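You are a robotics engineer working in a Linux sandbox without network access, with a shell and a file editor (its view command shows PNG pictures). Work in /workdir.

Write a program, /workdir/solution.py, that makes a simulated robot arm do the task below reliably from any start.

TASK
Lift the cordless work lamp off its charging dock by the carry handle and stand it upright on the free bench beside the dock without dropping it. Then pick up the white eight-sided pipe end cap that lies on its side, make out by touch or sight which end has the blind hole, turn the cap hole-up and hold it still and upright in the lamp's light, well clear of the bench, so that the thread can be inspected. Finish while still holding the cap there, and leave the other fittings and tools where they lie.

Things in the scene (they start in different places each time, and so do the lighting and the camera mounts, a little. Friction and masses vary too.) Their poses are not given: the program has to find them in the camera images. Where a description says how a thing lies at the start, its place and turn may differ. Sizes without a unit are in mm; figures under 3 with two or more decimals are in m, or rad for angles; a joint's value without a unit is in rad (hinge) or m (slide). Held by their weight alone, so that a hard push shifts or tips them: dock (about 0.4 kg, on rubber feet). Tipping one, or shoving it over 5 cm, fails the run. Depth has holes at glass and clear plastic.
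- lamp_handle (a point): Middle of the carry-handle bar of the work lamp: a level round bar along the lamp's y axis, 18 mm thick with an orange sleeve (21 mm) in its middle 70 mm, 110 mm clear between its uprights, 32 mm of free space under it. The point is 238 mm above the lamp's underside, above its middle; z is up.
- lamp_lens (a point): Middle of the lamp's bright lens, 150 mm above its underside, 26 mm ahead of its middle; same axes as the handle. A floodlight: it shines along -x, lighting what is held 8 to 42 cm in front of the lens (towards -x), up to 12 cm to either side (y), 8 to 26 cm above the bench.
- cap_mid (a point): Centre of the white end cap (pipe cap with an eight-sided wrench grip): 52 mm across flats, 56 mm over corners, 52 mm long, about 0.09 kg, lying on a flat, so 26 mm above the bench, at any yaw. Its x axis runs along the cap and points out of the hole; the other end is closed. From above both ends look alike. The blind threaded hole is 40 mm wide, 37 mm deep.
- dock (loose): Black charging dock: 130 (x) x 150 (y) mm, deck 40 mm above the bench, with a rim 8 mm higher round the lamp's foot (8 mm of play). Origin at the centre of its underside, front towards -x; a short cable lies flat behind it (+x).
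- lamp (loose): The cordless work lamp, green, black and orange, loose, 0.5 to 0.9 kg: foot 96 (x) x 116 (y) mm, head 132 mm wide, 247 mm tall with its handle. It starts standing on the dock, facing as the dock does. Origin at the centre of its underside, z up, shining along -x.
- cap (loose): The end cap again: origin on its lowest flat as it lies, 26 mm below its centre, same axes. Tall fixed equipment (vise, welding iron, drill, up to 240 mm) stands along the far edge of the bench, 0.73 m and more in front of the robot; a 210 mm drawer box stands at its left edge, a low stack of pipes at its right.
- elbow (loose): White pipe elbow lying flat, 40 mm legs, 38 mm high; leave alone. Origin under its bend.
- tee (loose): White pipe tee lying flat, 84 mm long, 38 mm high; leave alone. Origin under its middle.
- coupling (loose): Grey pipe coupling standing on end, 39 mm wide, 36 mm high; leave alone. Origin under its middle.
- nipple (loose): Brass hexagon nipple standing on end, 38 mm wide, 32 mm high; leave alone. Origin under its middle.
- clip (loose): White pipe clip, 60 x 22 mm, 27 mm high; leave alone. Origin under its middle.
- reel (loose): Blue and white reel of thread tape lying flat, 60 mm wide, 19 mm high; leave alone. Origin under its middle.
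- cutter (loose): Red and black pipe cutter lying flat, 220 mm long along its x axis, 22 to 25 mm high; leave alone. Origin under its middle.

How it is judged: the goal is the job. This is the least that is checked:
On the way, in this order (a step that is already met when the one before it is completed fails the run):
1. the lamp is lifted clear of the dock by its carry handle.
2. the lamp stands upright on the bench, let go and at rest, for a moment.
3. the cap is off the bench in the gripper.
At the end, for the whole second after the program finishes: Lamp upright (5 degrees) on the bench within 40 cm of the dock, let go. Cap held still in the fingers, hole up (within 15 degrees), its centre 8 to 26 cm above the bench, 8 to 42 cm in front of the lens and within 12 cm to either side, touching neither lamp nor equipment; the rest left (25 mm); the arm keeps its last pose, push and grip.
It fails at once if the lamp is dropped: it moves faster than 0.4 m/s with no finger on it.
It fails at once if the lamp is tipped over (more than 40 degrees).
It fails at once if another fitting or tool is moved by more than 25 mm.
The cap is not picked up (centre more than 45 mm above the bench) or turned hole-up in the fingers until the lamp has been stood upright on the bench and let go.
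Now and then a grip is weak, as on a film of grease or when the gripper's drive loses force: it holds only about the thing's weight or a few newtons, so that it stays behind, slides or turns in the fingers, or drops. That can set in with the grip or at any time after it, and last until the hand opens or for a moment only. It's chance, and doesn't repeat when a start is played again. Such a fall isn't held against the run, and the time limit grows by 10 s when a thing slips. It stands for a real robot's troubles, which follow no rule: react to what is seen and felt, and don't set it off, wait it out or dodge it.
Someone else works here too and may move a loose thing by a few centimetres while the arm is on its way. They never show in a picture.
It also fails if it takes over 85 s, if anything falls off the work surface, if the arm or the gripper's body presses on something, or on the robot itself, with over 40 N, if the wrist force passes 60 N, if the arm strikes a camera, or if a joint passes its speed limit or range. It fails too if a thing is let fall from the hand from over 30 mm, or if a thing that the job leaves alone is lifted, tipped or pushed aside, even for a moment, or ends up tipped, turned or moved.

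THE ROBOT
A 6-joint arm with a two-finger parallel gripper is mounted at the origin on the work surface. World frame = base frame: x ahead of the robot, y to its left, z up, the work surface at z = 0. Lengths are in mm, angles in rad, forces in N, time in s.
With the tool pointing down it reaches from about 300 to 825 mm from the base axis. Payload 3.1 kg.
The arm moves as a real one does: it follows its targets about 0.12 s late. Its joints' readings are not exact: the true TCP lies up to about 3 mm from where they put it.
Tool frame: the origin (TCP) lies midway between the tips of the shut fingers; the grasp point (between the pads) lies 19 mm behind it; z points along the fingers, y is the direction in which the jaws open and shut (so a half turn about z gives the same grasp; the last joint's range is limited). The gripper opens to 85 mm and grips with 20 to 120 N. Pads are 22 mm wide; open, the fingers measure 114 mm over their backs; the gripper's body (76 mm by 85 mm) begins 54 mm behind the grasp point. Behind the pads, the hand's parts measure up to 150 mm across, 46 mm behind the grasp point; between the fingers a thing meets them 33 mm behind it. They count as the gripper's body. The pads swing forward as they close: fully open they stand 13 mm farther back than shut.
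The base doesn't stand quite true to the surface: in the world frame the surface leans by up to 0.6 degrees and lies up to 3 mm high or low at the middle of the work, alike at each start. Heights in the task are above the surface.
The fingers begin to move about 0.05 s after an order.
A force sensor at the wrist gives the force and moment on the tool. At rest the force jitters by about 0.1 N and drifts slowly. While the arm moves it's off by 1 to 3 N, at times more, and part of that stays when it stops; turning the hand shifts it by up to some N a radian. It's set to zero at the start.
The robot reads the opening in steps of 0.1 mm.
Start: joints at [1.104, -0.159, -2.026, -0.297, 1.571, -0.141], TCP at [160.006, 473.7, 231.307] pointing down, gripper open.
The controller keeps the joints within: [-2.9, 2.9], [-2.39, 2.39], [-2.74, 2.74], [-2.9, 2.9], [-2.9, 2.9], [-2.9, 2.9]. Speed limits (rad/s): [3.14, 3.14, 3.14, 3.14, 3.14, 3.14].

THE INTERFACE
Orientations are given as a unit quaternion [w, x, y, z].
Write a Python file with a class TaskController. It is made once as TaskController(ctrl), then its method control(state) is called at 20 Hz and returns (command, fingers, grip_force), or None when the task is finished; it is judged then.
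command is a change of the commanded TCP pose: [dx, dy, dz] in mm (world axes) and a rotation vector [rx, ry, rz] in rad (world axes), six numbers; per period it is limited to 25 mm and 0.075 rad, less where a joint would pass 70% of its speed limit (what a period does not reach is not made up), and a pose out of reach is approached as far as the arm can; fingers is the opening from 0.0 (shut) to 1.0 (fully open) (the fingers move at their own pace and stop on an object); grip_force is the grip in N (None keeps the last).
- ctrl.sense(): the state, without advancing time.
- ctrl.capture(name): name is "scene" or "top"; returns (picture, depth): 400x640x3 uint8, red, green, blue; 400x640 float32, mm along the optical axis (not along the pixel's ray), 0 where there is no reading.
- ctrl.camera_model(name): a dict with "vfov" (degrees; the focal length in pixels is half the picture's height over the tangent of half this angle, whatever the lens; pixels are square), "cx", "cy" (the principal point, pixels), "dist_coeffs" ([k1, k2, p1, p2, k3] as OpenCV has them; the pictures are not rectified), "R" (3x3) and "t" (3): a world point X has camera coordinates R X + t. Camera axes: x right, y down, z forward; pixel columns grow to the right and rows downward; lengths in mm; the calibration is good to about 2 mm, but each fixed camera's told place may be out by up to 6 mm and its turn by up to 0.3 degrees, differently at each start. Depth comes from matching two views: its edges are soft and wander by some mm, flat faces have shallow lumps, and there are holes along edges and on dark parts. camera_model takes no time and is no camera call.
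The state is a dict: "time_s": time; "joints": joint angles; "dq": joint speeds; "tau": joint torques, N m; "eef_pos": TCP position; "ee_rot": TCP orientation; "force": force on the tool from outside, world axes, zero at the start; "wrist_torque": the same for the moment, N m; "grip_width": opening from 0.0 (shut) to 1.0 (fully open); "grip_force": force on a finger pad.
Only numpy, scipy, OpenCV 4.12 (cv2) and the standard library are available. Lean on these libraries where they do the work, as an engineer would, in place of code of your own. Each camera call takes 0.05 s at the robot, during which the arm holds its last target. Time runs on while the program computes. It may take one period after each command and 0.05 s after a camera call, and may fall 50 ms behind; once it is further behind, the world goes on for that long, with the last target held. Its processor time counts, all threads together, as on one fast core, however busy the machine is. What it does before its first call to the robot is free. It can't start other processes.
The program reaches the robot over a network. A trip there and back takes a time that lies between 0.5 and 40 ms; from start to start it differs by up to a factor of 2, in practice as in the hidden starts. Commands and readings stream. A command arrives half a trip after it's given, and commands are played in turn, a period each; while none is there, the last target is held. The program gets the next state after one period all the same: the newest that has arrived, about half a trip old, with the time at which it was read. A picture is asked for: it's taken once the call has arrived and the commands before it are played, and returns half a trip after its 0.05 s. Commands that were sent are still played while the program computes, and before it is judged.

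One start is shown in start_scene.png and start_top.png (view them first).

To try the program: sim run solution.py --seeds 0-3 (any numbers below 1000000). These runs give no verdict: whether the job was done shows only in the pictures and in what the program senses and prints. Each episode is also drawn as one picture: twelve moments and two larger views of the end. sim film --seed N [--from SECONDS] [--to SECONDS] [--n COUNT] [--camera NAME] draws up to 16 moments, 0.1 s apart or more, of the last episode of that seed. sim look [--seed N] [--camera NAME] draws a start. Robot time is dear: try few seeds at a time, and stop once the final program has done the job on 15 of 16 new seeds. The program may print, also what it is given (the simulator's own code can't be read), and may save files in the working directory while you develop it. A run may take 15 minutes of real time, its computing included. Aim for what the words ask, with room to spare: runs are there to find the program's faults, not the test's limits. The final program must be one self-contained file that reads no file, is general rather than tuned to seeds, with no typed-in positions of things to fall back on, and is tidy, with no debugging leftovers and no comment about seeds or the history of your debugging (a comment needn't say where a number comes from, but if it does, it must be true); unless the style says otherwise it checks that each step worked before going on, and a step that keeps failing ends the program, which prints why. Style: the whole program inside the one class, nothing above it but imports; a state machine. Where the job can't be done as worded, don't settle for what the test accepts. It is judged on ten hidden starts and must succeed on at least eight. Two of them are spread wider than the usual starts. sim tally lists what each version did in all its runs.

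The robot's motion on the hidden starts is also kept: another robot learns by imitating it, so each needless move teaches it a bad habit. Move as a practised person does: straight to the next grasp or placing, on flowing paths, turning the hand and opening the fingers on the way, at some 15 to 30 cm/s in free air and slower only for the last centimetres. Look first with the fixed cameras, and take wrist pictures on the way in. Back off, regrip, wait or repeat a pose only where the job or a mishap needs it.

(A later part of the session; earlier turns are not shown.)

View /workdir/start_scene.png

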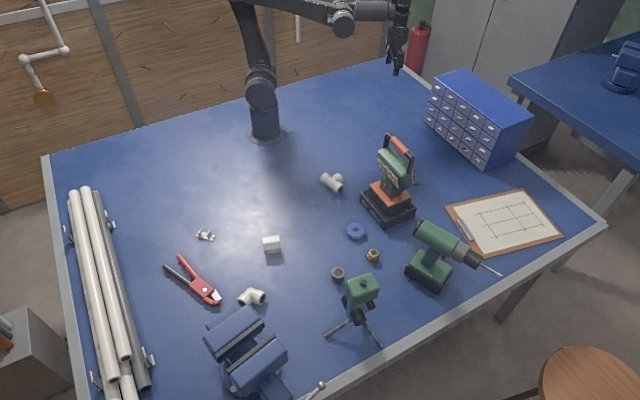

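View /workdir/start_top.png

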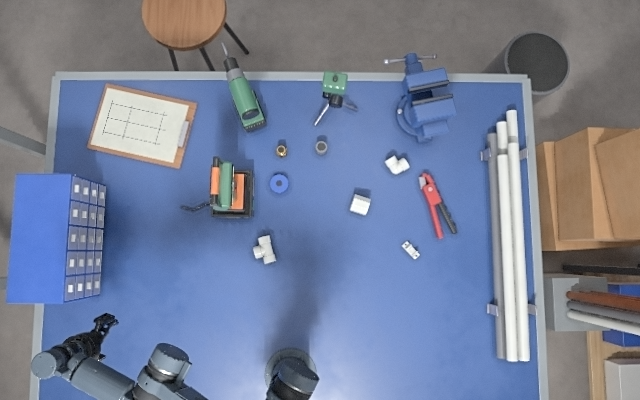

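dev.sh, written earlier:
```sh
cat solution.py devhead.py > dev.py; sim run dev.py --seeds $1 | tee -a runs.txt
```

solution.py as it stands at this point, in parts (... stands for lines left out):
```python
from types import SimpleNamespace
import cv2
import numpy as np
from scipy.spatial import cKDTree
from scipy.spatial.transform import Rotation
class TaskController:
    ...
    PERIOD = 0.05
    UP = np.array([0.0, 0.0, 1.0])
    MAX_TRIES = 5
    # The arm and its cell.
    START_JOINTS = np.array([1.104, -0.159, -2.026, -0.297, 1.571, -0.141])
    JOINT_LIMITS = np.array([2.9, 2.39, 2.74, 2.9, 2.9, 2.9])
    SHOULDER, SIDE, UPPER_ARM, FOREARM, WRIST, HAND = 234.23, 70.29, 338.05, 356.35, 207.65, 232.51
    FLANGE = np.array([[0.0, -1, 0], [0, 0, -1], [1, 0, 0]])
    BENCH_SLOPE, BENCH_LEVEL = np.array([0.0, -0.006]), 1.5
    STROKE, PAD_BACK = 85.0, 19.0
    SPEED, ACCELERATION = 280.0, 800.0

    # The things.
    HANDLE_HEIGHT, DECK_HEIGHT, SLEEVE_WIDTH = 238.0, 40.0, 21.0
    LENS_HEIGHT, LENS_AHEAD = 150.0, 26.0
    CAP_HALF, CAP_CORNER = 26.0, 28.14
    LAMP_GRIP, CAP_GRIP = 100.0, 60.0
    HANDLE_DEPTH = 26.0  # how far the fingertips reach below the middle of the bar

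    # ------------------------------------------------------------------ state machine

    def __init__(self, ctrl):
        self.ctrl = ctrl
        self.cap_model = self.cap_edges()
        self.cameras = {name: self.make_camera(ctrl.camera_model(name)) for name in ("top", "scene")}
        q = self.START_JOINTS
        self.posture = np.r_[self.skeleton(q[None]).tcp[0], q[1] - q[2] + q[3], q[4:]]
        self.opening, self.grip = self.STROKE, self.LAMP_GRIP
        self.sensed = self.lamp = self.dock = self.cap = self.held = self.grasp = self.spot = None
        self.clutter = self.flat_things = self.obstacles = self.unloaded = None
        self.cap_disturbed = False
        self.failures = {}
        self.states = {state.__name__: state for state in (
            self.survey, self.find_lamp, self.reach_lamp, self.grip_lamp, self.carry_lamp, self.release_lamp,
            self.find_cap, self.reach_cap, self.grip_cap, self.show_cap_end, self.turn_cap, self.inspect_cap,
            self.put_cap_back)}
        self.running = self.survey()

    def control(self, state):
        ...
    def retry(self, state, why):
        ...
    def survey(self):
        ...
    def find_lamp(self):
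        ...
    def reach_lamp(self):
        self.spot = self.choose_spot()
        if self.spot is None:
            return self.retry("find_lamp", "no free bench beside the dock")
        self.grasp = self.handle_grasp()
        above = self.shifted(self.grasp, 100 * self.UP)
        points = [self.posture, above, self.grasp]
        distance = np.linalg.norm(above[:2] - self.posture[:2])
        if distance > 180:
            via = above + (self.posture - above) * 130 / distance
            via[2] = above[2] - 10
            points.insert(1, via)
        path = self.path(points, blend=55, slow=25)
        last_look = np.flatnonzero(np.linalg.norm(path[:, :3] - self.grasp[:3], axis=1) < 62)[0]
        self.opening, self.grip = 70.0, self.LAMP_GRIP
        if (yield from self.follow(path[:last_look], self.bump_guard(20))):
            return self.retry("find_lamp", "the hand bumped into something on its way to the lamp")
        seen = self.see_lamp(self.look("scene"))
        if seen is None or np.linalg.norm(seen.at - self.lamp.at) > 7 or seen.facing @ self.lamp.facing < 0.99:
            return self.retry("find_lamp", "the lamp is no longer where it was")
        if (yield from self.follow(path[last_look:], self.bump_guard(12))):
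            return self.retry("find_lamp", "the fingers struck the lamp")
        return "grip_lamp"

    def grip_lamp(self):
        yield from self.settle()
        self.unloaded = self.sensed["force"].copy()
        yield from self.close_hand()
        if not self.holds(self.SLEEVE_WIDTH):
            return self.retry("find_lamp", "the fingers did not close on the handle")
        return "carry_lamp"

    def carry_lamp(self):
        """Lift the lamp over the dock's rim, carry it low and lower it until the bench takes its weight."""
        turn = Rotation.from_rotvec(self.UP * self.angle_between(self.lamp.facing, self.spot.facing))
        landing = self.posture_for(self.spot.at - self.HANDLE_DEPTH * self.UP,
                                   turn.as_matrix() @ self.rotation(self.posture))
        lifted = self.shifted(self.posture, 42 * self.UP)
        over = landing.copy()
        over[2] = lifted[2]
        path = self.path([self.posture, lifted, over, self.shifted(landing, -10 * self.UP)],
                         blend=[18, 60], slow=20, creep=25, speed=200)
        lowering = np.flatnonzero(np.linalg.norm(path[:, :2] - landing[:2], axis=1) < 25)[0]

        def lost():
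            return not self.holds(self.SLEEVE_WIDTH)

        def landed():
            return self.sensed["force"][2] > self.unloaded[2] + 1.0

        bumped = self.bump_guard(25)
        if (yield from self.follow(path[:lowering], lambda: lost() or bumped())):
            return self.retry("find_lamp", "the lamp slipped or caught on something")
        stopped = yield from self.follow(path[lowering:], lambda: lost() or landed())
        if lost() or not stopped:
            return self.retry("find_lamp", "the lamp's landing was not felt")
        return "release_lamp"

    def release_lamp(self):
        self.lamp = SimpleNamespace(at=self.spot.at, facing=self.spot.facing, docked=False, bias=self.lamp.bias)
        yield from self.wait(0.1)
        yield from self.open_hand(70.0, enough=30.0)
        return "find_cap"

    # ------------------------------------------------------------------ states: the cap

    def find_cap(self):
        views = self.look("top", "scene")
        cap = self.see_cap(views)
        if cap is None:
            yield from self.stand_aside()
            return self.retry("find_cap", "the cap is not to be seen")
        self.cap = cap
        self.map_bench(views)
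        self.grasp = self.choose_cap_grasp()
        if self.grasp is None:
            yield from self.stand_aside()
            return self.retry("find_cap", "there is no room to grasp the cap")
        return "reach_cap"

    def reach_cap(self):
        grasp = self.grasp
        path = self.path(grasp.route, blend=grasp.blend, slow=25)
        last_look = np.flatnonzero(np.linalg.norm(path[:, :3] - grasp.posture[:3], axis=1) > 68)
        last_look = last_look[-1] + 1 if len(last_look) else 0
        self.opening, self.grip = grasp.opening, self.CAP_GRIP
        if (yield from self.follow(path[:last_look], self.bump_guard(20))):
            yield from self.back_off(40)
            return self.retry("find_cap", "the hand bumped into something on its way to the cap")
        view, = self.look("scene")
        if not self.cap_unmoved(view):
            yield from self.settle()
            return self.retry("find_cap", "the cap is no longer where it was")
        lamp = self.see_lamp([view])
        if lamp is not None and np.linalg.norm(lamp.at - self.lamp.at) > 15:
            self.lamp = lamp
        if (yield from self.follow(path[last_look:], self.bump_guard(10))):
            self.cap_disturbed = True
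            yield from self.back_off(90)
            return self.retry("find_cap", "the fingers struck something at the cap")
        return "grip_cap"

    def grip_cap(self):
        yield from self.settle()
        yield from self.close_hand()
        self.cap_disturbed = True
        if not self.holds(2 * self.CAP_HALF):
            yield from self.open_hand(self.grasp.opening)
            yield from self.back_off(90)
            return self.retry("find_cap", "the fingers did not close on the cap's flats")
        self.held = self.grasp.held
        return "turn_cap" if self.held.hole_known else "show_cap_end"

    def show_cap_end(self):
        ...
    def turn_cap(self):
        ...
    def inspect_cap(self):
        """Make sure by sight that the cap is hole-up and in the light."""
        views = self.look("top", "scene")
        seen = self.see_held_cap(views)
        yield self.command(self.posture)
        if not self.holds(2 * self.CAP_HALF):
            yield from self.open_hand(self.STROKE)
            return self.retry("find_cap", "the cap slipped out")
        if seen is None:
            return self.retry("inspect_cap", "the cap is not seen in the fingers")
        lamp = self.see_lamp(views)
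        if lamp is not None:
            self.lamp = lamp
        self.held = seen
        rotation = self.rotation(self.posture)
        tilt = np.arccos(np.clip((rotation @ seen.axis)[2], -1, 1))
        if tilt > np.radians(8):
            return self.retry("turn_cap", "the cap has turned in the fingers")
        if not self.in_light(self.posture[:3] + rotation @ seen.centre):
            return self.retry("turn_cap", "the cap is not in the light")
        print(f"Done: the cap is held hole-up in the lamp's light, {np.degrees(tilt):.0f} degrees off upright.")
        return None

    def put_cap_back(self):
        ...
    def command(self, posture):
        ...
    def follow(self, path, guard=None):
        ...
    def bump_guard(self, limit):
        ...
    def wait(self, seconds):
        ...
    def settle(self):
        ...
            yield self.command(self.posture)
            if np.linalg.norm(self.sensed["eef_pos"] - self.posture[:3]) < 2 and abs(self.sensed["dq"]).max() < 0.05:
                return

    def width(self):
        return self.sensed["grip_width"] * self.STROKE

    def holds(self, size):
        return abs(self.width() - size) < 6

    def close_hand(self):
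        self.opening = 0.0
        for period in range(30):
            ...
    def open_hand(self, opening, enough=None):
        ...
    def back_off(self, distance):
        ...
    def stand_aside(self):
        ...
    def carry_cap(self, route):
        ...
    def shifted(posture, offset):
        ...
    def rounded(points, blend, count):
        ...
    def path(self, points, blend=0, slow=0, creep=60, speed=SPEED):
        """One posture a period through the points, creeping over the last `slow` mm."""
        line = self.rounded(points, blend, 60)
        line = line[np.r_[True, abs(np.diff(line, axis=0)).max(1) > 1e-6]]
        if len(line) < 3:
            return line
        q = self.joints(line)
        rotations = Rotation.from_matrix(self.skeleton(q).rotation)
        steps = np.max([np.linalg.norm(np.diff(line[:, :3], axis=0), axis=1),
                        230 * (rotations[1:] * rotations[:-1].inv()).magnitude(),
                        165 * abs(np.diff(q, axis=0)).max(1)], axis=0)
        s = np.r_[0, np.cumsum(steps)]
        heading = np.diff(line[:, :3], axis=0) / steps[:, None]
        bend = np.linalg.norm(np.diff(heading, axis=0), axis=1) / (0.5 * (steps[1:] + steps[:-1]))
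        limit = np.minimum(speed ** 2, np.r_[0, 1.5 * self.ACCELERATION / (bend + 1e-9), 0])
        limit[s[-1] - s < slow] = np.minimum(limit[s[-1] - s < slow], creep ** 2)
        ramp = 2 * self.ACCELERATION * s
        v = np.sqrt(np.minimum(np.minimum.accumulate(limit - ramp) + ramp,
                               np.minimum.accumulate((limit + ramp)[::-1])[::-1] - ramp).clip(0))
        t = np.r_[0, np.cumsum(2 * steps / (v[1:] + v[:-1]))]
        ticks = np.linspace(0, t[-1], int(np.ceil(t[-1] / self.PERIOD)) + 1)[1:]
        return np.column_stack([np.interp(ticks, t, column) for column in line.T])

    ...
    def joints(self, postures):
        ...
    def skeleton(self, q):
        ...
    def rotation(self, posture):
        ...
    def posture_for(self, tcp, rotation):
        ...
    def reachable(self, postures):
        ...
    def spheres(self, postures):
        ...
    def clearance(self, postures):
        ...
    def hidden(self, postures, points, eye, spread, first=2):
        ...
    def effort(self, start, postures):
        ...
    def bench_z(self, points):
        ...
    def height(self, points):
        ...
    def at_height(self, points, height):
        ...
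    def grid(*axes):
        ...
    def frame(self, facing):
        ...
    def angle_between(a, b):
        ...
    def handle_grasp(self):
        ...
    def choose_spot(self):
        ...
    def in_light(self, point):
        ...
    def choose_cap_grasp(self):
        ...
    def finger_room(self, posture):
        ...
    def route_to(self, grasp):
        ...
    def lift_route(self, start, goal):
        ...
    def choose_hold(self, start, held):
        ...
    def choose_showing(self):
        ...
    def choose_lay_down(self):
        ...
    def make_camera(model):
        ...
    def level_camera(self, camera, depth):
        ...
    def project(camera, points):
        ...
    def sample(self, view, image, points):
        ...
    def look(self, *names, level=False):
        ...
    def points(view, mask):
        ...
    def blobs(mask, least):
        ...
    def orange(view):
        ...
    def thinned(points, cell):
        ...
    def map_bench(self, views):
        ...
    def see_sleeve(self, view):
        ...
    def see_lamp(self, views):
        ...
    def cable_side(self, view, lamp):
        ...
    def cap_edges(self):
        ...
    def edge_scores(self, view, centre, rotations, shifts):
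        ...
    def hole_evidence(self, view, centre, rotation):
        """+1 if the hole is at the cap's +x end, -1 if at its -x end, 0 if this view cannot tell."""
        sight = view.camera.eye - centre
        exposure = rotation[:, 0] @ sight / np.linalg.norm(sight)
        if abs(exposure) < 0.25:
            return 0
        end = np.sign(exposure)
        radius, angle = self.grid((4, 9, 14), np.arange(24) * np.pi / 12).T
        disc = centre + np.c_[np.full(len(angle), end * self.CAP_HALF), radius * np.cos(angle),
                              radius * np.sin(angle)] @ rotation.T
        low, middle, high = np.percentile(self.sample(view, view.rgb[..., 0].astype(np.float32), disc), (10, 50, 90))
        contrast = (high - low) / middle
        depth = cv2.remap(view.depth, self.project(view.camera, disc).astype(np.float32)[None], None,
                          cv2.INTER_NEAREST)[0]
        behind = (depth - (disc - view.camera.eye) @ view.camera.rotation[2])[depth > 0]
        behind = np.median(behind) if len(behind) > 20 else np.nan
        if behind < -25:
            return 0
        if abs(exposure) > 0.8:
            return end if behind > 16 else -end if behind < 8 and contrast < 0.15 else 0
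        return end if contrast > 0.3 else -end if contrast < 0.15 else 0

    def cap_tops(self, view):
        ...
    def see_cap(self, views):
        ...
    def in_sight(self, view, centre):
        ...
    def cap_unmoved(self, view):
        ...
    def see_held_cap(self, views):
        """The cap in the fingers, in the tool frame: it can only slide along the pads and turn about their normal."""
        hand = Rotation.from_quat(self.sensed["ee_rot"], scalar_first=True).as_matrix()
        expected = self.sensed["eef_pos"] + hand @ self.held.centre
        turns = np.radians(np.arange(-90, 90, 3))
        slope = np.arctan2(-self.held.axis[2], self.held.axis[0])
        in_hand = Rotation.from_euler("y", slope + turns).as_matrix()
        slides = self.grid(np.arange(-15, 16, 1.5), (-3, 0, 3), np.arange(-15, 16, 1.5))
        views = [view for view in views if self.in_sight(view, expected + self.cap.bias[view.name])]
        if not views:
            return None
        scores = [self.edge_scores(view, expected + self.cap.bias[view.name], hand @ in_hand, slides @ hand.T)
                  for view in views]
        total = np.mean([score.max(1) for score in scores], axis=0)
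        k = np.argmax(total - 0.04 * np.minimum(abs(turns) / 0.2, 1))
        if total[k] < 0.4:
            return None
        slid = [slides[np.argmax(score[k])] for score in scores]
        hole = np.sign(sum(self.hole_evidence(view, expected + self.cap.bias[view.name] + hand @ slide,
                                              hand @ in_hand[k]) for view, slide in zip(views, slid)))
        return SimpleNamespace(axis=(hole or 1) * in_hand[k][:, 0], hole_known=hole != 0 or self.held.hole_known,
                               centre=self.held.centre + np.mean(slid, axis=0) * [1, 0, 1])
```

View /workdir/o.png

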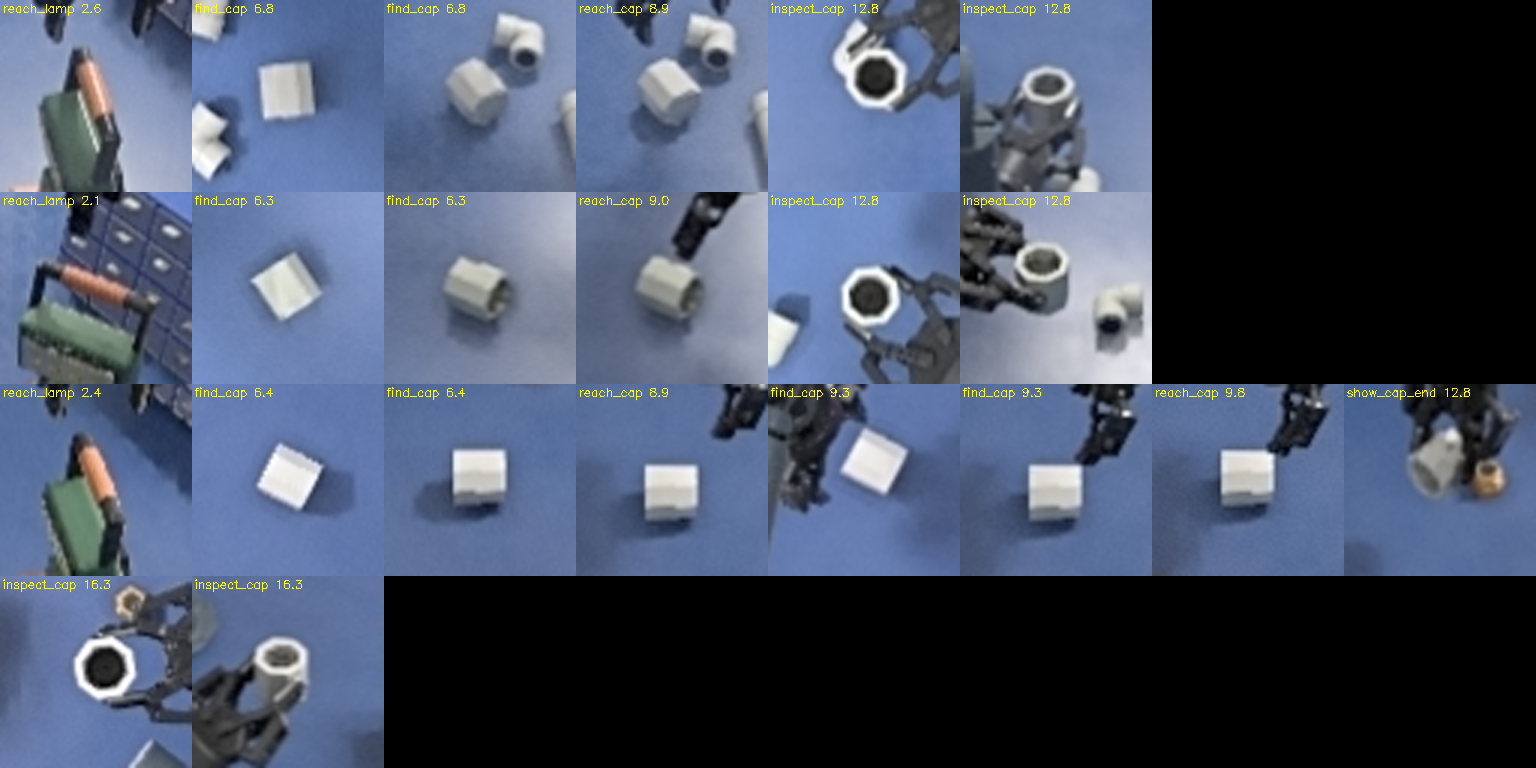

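```bash
cd /workdir; cat > ed.py <<'E'
def edit(pairs,f='solution.py'):
    s=open(f).read()
    for a,b in pairs:
        if isinstance(a,tuple):
            i=s.index(a[0]); j=s.index(a[1],i); s=s[:i]+b+s[j:]
        else:
            assert s.count(a)==1,(s.count(a),a); s=s.replace(a,b)
    open(f,'w').write(s)
E
cat > e1.py <<'E'
from ed import edit
edit([
("self.grip_lamp, self.carry_lamp, self.release_lamp,\n            self.find_cap,","self.grip_lamp, self.lift_lamp, self.carry_lamp,\n            self.release_lamp, self.find_cap,"),
("self.turn_cap, self.inspect_cap,\n            self.put_cap_back","self.turn_cap,\n            self.inspect_cap, self.put_cap_back"),
("HANDLE_HEIGHT, DECK_HEIGHT, SLEEVE_WIDTH = 238.0, 40.0, 21.0","HANDLE_HEIGHT, DECK_HEIGHT = 238.0, 40.0"),
("    LAMP_GRIP, CAP_GRIP = 100.0, 60.0\n","    LAMP_GRIP, CAP_GRIP = 100.0, 60.0\n    ON_HANDLE, ON_CAP = (10.0, 26.0), (45.0, 58.0)  # openings read with the thing in the fingers\n"),
(("    def grip_lamp","    def release_lamp"),'''    def grip_lamp(self):
        yield from self.settle()
        self.unloaded = self.sensed["force"].copy()
        yield from self.close_hand()
        if not self.holds(self.ON_HANDLE):
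            return self.retry("find_lamp", "the fingers did not close on the handle")
        return "lift_lamp"

    def lift_lamp(self):
        """Straight up over the dock's rim; the lamp must hang in the hand before it is taken sideways."""
        start, loads = self.posture, []

        def risen():
            loads.append(self.unloaded[2] - self.sensed["force"][2])
            return self.sensed["eef_pos"][2] > start[2] + 24

        for posture in [*self.path([start, self.shifted(start, 42 * self.UP)], speed=110), *[None] * 10]:
            yield self.command(self.posture if posture is None else posture)
            if risen() and posture is None:
                break
        if not self.holds(self.ON_HANDLE):
            return self.retry("find_lamp", "the lamp stayed behind")
        if np.mean(loads[-3:]) < 2.5:
            yield from self.lower_lamp(start)
            return self.retry("find_lamp", "the lamp's weight was not felt")
        return "carry_lamp"

    def carry_lamp(self):
        """Carry the lamp low and lower it until the bench takes its weight."""
        turn = Rotation.from_rotvec(self.UP * self.angle_between(self.lamp.facing, self.spot.facing))
        landing = self.posture_for(self.spot.at - self.HANDLE_DEPTH * self.UP,
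                                   turn.as_matrix() @ self.rotation(self.posture))
        over = np.r_[landing[:2], self.posture[2], landing[3:]]
        path = self.path([self.posture, over, self.shifted(landing, -10 * self.UP)],
                         blend=65, slow=18, creep=25, speed=200)
        lowering = np.flatnonzero(np.linalg.norm(path[:, :2] - landing[:2], axis=1) < 15)[0]
        bumped = self.bump_guard(20)
        if (yield from self.follow(path[:lowering], lambda: bumped() or not self.holds(self.ON_HANDLE))):
            if self.holds(self.ON_HANDLE):
                yield from self.back_off(20)
                return self.retry("carry_lamp", "the lamp caught on something")
            return self.retry("find_lamp", "the lamp slipped out")
        stopped = yield from self.follow(path[lowering:], self.lamp_is_down)
        if not (stopped and self.holds(self.ON_HANDLE)):
            return self.retry("find_lamp", "the lamp's landing was not felt")
        return "release_lamp"

    def lamp_is_down(self):
        return self.sensed["force"][2] > self.unloaded[2] + 1.0 or not self.holds(self.ON_HANDLE)

    def lower_lamp(self, posture):
        yield from self.follow(self.path([self.posture, posture], speed=50), self.lamp_is_down)

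'''),
("return abs(self.width() - size) < 6","return openings[0] < self.width() < openings[1]"),
("def holds(self, size)","def holds(self, openings)"),
("axis=1) < 62)[0]","axis=1) < 52)[0]"),
("axis=1) > 68)","axis=1) > 52)"),
("SPEED, ACCELERATION = 280.0, 800.0","SPEED, ACCELERATION = 280.0, 700.0"),
("1.5 * self.ACCELERATION / (bend","1.2 * self.ACCELERATION / (bend"),
("""        low, middle, high = np.percentile(self.sample(view, view.rgb[..., 0].astype(np.float32), disc), (10, 50, 90))
""","""        red = view.rgb[..., 0].astype(np.float32)
        low, middle, high = np.percentile(self.sample(view, red, disc), (10, 50, 90))
"""),
("""            return end if behind > 16 else -end if behind < 8 and contrast < 0.15 else 0
""","""            face = centre + end * self.CAP_HALF * rotation[:, 0]
            shade = middle / np.median(self.sample(view, red, face + (disc[radius == 14] - face) * 23 / 14))
            return end if shade < 0.65 else -end if shade > 0.85 and contrast < 0.15 else 0
"""),
("""        return SimpleNamespace(axis=(hole or 1) * in_hand[k][:, 0], hole_known=hole != 0 or self.held.hole_known,
                               centre=self.held.centre + np.mean(slid, axis=0) * [1, 0, 1])
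""","""        sights = [(view.camera.eye - expected) @ hand for view in views]
        across = [np.eye(3) - np.outer(sight, sight) / (sight @ sight) for sight in sights]
        slide = np.linalg.solve(sum(across) + np.diag([0.1, 10, 0.1]), sum(a @ s for a, s in zip(across, slid)))
        return SimpleNamespace(axis=(hole or 1) * in_hand[k][:, 0], hole_known=hole != 0 or self.held.hole_known,
                               centre=self.held.centre + slide * [1, 0, 1])
"""),
])
s=open('solution.py').read().replace("self.holds(2 * self.CAP_HALF)","self.holds(self.ON_CAP)"); open('solution.py','w').write(s)
E
python3 e1.py; bash dev.sh 3-8
```

```text
seed 3: ran (26.79 s, 0.3 s of it while the program computed)
  peaks (forces smoothed over 0.04 s; joint_speed as a share of its limit): {'wrist_N': 12.39, 'joint_speed': 0.33}; upsets: ['cap was moved 25 mm at 9.2 s']
  printed:
    id 65761
      0.00 survey w 85.0 g 0 [0. 0. 0.]
      0.03 reach_lamp w 85.0 g 0 [ 0.21 -0.02  0.01] [573.82 209.13 278.24] [ 0.05 -1.    0.  ] [383.82 219.13 238.19]
      3.24 grip_lamp w 70.0 g 0 [ 0.27 -0.64 -0.28]
      3.94 lift_lamp w 15.6 g 97 [-1.55 -0.98  2.36]
      4.54 carry_lamp w 15.6 g 98 [ 0.44  0.5  -6.81]
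      6.69 release_lamp w 15.6 g 100 [-4.83 -0.8  11.05]
      6.99 reach_cap w 31.3 g 0 [ 0.41 -0.5   0.44] [ 565.82 -278.22   29.17] [0.99 0.16 0.  ] True [ 561.77 -278.86   19.46    1.9     1.34   -0.6 ] 82.0
    10.6 s: the cap is no longer where it was; going on with find_cap.
      10.57 find_cap w 82.0 g 0 [-0.08 -0.13 -0.26]
    14.2 s: the cap is not to be seen; going on with find_cap.
      14.15 reach_cap w 82.0 g 0 [-0.34 -0.05 -0.12] [ 552.38 -256.49   29.04] [0.99 0.16 0.  ] True [ 548.33 -257.13   19.33    1.9     1.34   -0.59] 82.0
      17.52 grip_cap w 82.0 g 0 [-0.28 -0.19 -0.57]
      18.07 turn_cap w 50.6 g 65 [2.36 0.96 0.67] [ 0.92  0.   -0.39] [  0.     0.   -10.54]
    20.8 s: the cap slipped out; going on with find_cap.
      20.82 reach_cap w 85.0 g 0 [ 0.03 -0.03 -0.37] [ 551.33 -252.44   29.04] [0.99 0.1  0.  ] True [ 547.25 -252.87   19.33    1.91    1.36   -0.54] 82.0
      22.18 grip_cap w 82.0 g 0 [-0.18 -0.48 -0.13]
      22.73 turn_cap w 50.6 g 64 [2.49 1.61 1.06] [ 0.92  0.   -0.39] [  0.     0.   -10.54]
      25.23 inspect_cap w 50.6 g 64 [ 0.25  0.21 -1.11]
    Done: the cap is held hole-up in the lamp's light, 3 degrees off upright.
      held [ 0.9   0.   -0.44] [ 0.97  0.   -8.04] [403.5  -49.11 147.73   1.98   2.7   -2.02]
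seed 4: ran (14.87 s)
  peaks (forces smoothed over 0.04 s; joint_speed as a share of its limit): {'wrist_N': 14.15, 'joint_speed': 0.39}
  printed:
    id 62594
      0.00 survey w 85.0 g 0 [0. 0. 0.]
      0.03 reach_lamp w 85.0 g 0 [ 0.11 -0.    0.03] [528.37 342.95 277.44] [-0.4  -0.92  0.  ] [468.37 182.95 238.4 ]
      2.87 grip_lamp w 70.0 g 0 [ 0.15  0.16 -0.46]
      3.57 lift_lamp w 15.6 g 97 [1.91 1.33 1.38]
      4.17 carry_lamp w 15.6 g 97 [ 0.29 -0.83 -6.14]
      6.27 release_lamp w 15.6 g 100 [-4.2  -0.79 13.19]
      6.57 reach_cap w 30.1 g 0 [-0.06  0.44 -0.23] [ 498.21 -181.12   28.6 ] [ 0.87 -0.5  -0.  ] True [ 494.65 -179.06   18.89    1.97    1.58    0.03] 82.0
      9.90 grip_cap w 82.0 g 0 [-0.79  0.09  0.37]
      10.45 turn_cap w 50.6 g 63 [0.03 0.21 0.15] [ 0.92  0.   -0.39] [  0.     0.   -10.54]
      13.30 inspect_cap w 50.6 g 63 [-0.02  0.28 -0.79]
    Done: the cap is held hole-up in the lamp's light, 0 degrees off upright.
      held [ 0.92  0.   -0.39] [  1.31   0.   -12.2 ] [374.3  -66.73 147.84   2.16   2.65  -2.22]
seed 5: ran (24.87 s, 0.28 s of it while the program computed)
  peaks (forces smoothed over 0.04 s; joint_speed as a share of its limit): {'wrist_N': 16.08, 'joint_speed': 0.42}
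  printed:
    id 71614
      0.00 survey w 85.0 g 0 [0. 0. 0.]
      0.03 reach_lamp w 85.0 g 0 [ 0.04 -0.07 -0.07] [635.36 253.29 277.98] [-0.21 -0.98  0.  ] [455.36 273.29 237.86]
      3.37 grip_lamp w 70.0 g 0 [0.56 0.14 0.5 ]
      4.07 lift_lamp w 15.6 g 97 [2.13 0.77 1.53]
      4.67 carry_lamp w 15.6 g 98 [ 1.04  0.04 -5.56]
      6.82 release_lamp w 15.6 g 100 [-4.28 -2.27 13.93]
      7.17 reach_cap w 37.5 g 0 [-0.1   0.21  1.54] [ 376.55 -241.75   28.94] [0.36 0.93 0.  ] False [ 378.02 -237.92   19.23    1.78    1.91    1.  ] 82.0
      11.22 grip_cap w 82.0 g 0 [ 0.46 -0.81 -0.51]
      11.82 show_cap_end w 50.6 g 64 [-1.41 -2.85  0.67]
      13.37 turn_cap w 50.6 g 64 [ 0.09 -0.45 -1.28] [ 0.92 -0.   -0.39] [-0.69  0.   -5.57]
      16.17 inspect_cap w 50.6 g 64 [-0.07  0.01 -1.36]
    16.4 s: the cap has turned in the fingers; going on with turn_cap.
    16.4 s: this grip cannot turn the hole up; going on with put_cap_back.
      16.40 put_cap_back w 50.6 g 64 [ 0.11 -0.29 -1.34] [0.73 0.   0.68] [  5.12   0.   -22.86]
      19.70 reach_cap w 75.9 g 0 [ 0.32  0.23 -0.1 ] [558.23 -96.27  28.14] [0. 0. 1.] True [ 561.09 -101.23   21.99    1.09    0.97    0.82] 82.0
      21.20 grip_cap w 82.0 g 0 [ 0.7  -0.35  0.98]
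      21.80 turn_cap w 51.0 g 68 [0.45 0.38 0.68] [ 0.68 -0.   -0.73] [ 0.   0.  -8.4]
      23.30 inspect_cap w 51.0 g 68 [-0.22  0.04 -1.26]
    Done: the cap is held hole-up in the lamp's light, 3 degrees off upright.
      held [ 0.72  0.   -0.7 ] [-0.51  0.   -8.46] [456.45 -16.21 145.42   1.09   0.97   0.82]
seed 6: ran (14.42 s, 0.1 s of it while the program computed)
  peaks (forces smoothed over 0.04 s; joint_speed as a share of its limit): {'wrist_N': 9.73, 'joint_speed': 0.53}
  printed:
    id 87299
      0.00 survey w 85.0 g 0 [0. 0. 0.]
      0.08 reach_lamp w 85.0 g 0 [ 0.03 -0.01  0.13] [526.08 377.   277.24] [-0.13 -0.99  0.  ] [506.08 207.   238.26]
      2.87 grip_lamp w 70.0 g 0 [-0.23 -0.51 -0.07]
      3.57 lift_lamp w 15.6 g 97 [1.13 0.28 0.3 ]
      4.17 carry_lamp w 15.6 g 97 [ 0.61  0.09 -4.73]
      6.22 release_lamp w 15.6 g 99 [-2.52 -1.1   9.27]
      6.52 reach_cap w 30.1 g 0 [-0.44 -0.5  -0.57] [ 485.83 -144.98   28.37] [-0.87  0.5   0.  ] True [ 485.83 -144.98   11.37    1.57    1.57    0.09] 82.0
      9.75 grip_cap w 82.0 g 0 [-0.03 -0.78  0.03]
      10.35 turn_cap w 50.7 g 65 [ 0.1  -0.58 -0.14] [-1. -0.  0.] [  0.   0. -17.]
      12.80 inspect_cap w 50.7 g 65 [-0.57 -0.17 -1.11]
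    Done: the cap is held hole-up in the lamp's light, 0 degrees off upright.
      held [-1.  0.  0.] [ -2.6    0.   -17.17] [452.06 -52.6  151.89   3.14   1.97  -0.  ]
seed 7: ran (18.07 s, 0.16 s of it while the program computed)
  peaks (forces smoothed over 0.04 s; joint_speed as a share of its limit): {'wrist_N': 11.2, 'joint_speed': 0.41}
  printed:
    id 69339
      0.00 survey w 85.0 g 0 [0. 0. 0.]
      0.04 reach_lamp w 85.0 g 0 [ 0.11 -0.01  0.05] [608.91 313.58 277.61] [-0.23 -0.97  0.  ] [428.91 343.58 237.44]
      3.13 grip_lamp w 70.0 g 0 [ 0.43 -0.71 -0.42]
      3.83 lift_lamp w 15.6 g 97 [1.12 0.36 0.46]
      4.43 carry_lamp w 15.6 g 98 [ 0.77 -0.26 -4.51]
      6.53 release_lamp w 15.6 g 99 [-4.35 -2.02 10.21]
      6.83 reach_cap w 32.5 g 0 [-0.11 -0.73  0.56] [ 539.64 -253.53   29.03] [0. 1. 0.] False [ 539.64 -249.43   19.32    1.83    1.88    0.86] 82.0
      11.18 grip_cap w 82.0 g 0 [-0.57  0.23 -0.04]
      11.72 show_cap_end w 50.4 g 66 [-0.02  0.21 -0.17]
      13.72 turn_cap w 50.4 g 66 [-0.52 -0.21 -1.19] [ 0.92 -0.   -0.39] [ -1.     0.   -13.32]
      16.55 inspect_cap w 50.4 g 66 [-0.02 -0.1  -0.93]
    Done: the cap is held hole-up in the lamp's light, 3 degrees off upright.
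      held [ 0.94  0.   -0.34] [ -4.97   0.   -13.64] [397.81 164.24 191.2    1.24   0.42   1.21]
seed 8: ran (20.14 s, 0.2 s of it while the program computed)
  peaks (forces smoothed over 0.04 s; joint_speed as a share of its limit): {'wrist_N': 12.37, 'joint_speed': 0.39}; upsets: ['cap was moved 16 mm at 9.3 s']
  printed:
    id 106633
      0.00 survey w 85.0 g 0 [0. 0. 0.]
      0.04 reach_lamp w 85.0 g 0 [ 0.1  -0.06  0.01] [593.82 219.72 278.19] [ 0.25 -0.97  0.  ] [413.82 189.72 238.36]
      3.23 grip_lamp w 70.0 g 0 [-0.09  0.54 -0.42]
      3.93 lift_lamp w 15.6 g 97 [0.03 0.4  1.88]
      4.53 carry_lamp w 15.6 g 97 [ 0.1   0.71 -4.47]
      6.63 release_lamp w 15.6 g 99 [-3.55 -0.44 11.65]
      6.93 reach_cap w 32.5 g 0 [0.27 0.66 2.1 ] [ 442.73 -246.3    28.98] [ 0.21 -0.98 -0.  ] True [ 441.88 -242.29   19.27    1.9     1.8     0.58] 82.0
    10.3 s: the cap is no longer where it was; going on with find_cap.
      11.67 grip_cap w 82.0 g 0 [ 0.92  0.78 -0.1 ]
      12.22 show_cap_end w 50.6 g 64 [1.6  1.71 1.01]
      14.22 turn_cap w 50.6 g 64 [ 0.93  0.49 -0.72] [ 0.92 -0.   -0.39] [-0.28  0.   -8.02]
      17.45 inspect_cap w 50.6 g 64 [-0.05  0.35 -1.28]
    17.7 s: the cap has turned in the fingers; going on with turn_cap.
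      17.66 turn_cap w 50.6 g 64 [ 0.02  0.45 -1.14] [ 0.85  0.   -0.53] [-0.21  0.   -9.36]
      18.41 inspect_cap w 50.6 g 64 [ 0.13  0.43 -1.32]
    18.6 s: the cap is not seen in the fingers; going on with inspect_cap.
    Done: the cap is held hole-up in the lamp's light, 3 degrees off upright.
      held [ 0.82  0.   -0.57] [ 0.84  0.   -7.47] [485.98 -81.38 147.24   0.87   2.38  -0.71]
seed 3 drawn, picture: /workdir/pics/film_26_3.png
seed 4 drawn, picture: /workdir/pics/film_26_4.png
seed 5 drawn, picture: /workdir/pics/film_26_5.png
seed 6 drawn, picture: /workdir/pics/film_26_6.png
seed 7 drawn, picture: /workdir/pics/film_26_7.png
seed 8 drawn, picture: /workdir/pics/film_26_8.png
6 run
```

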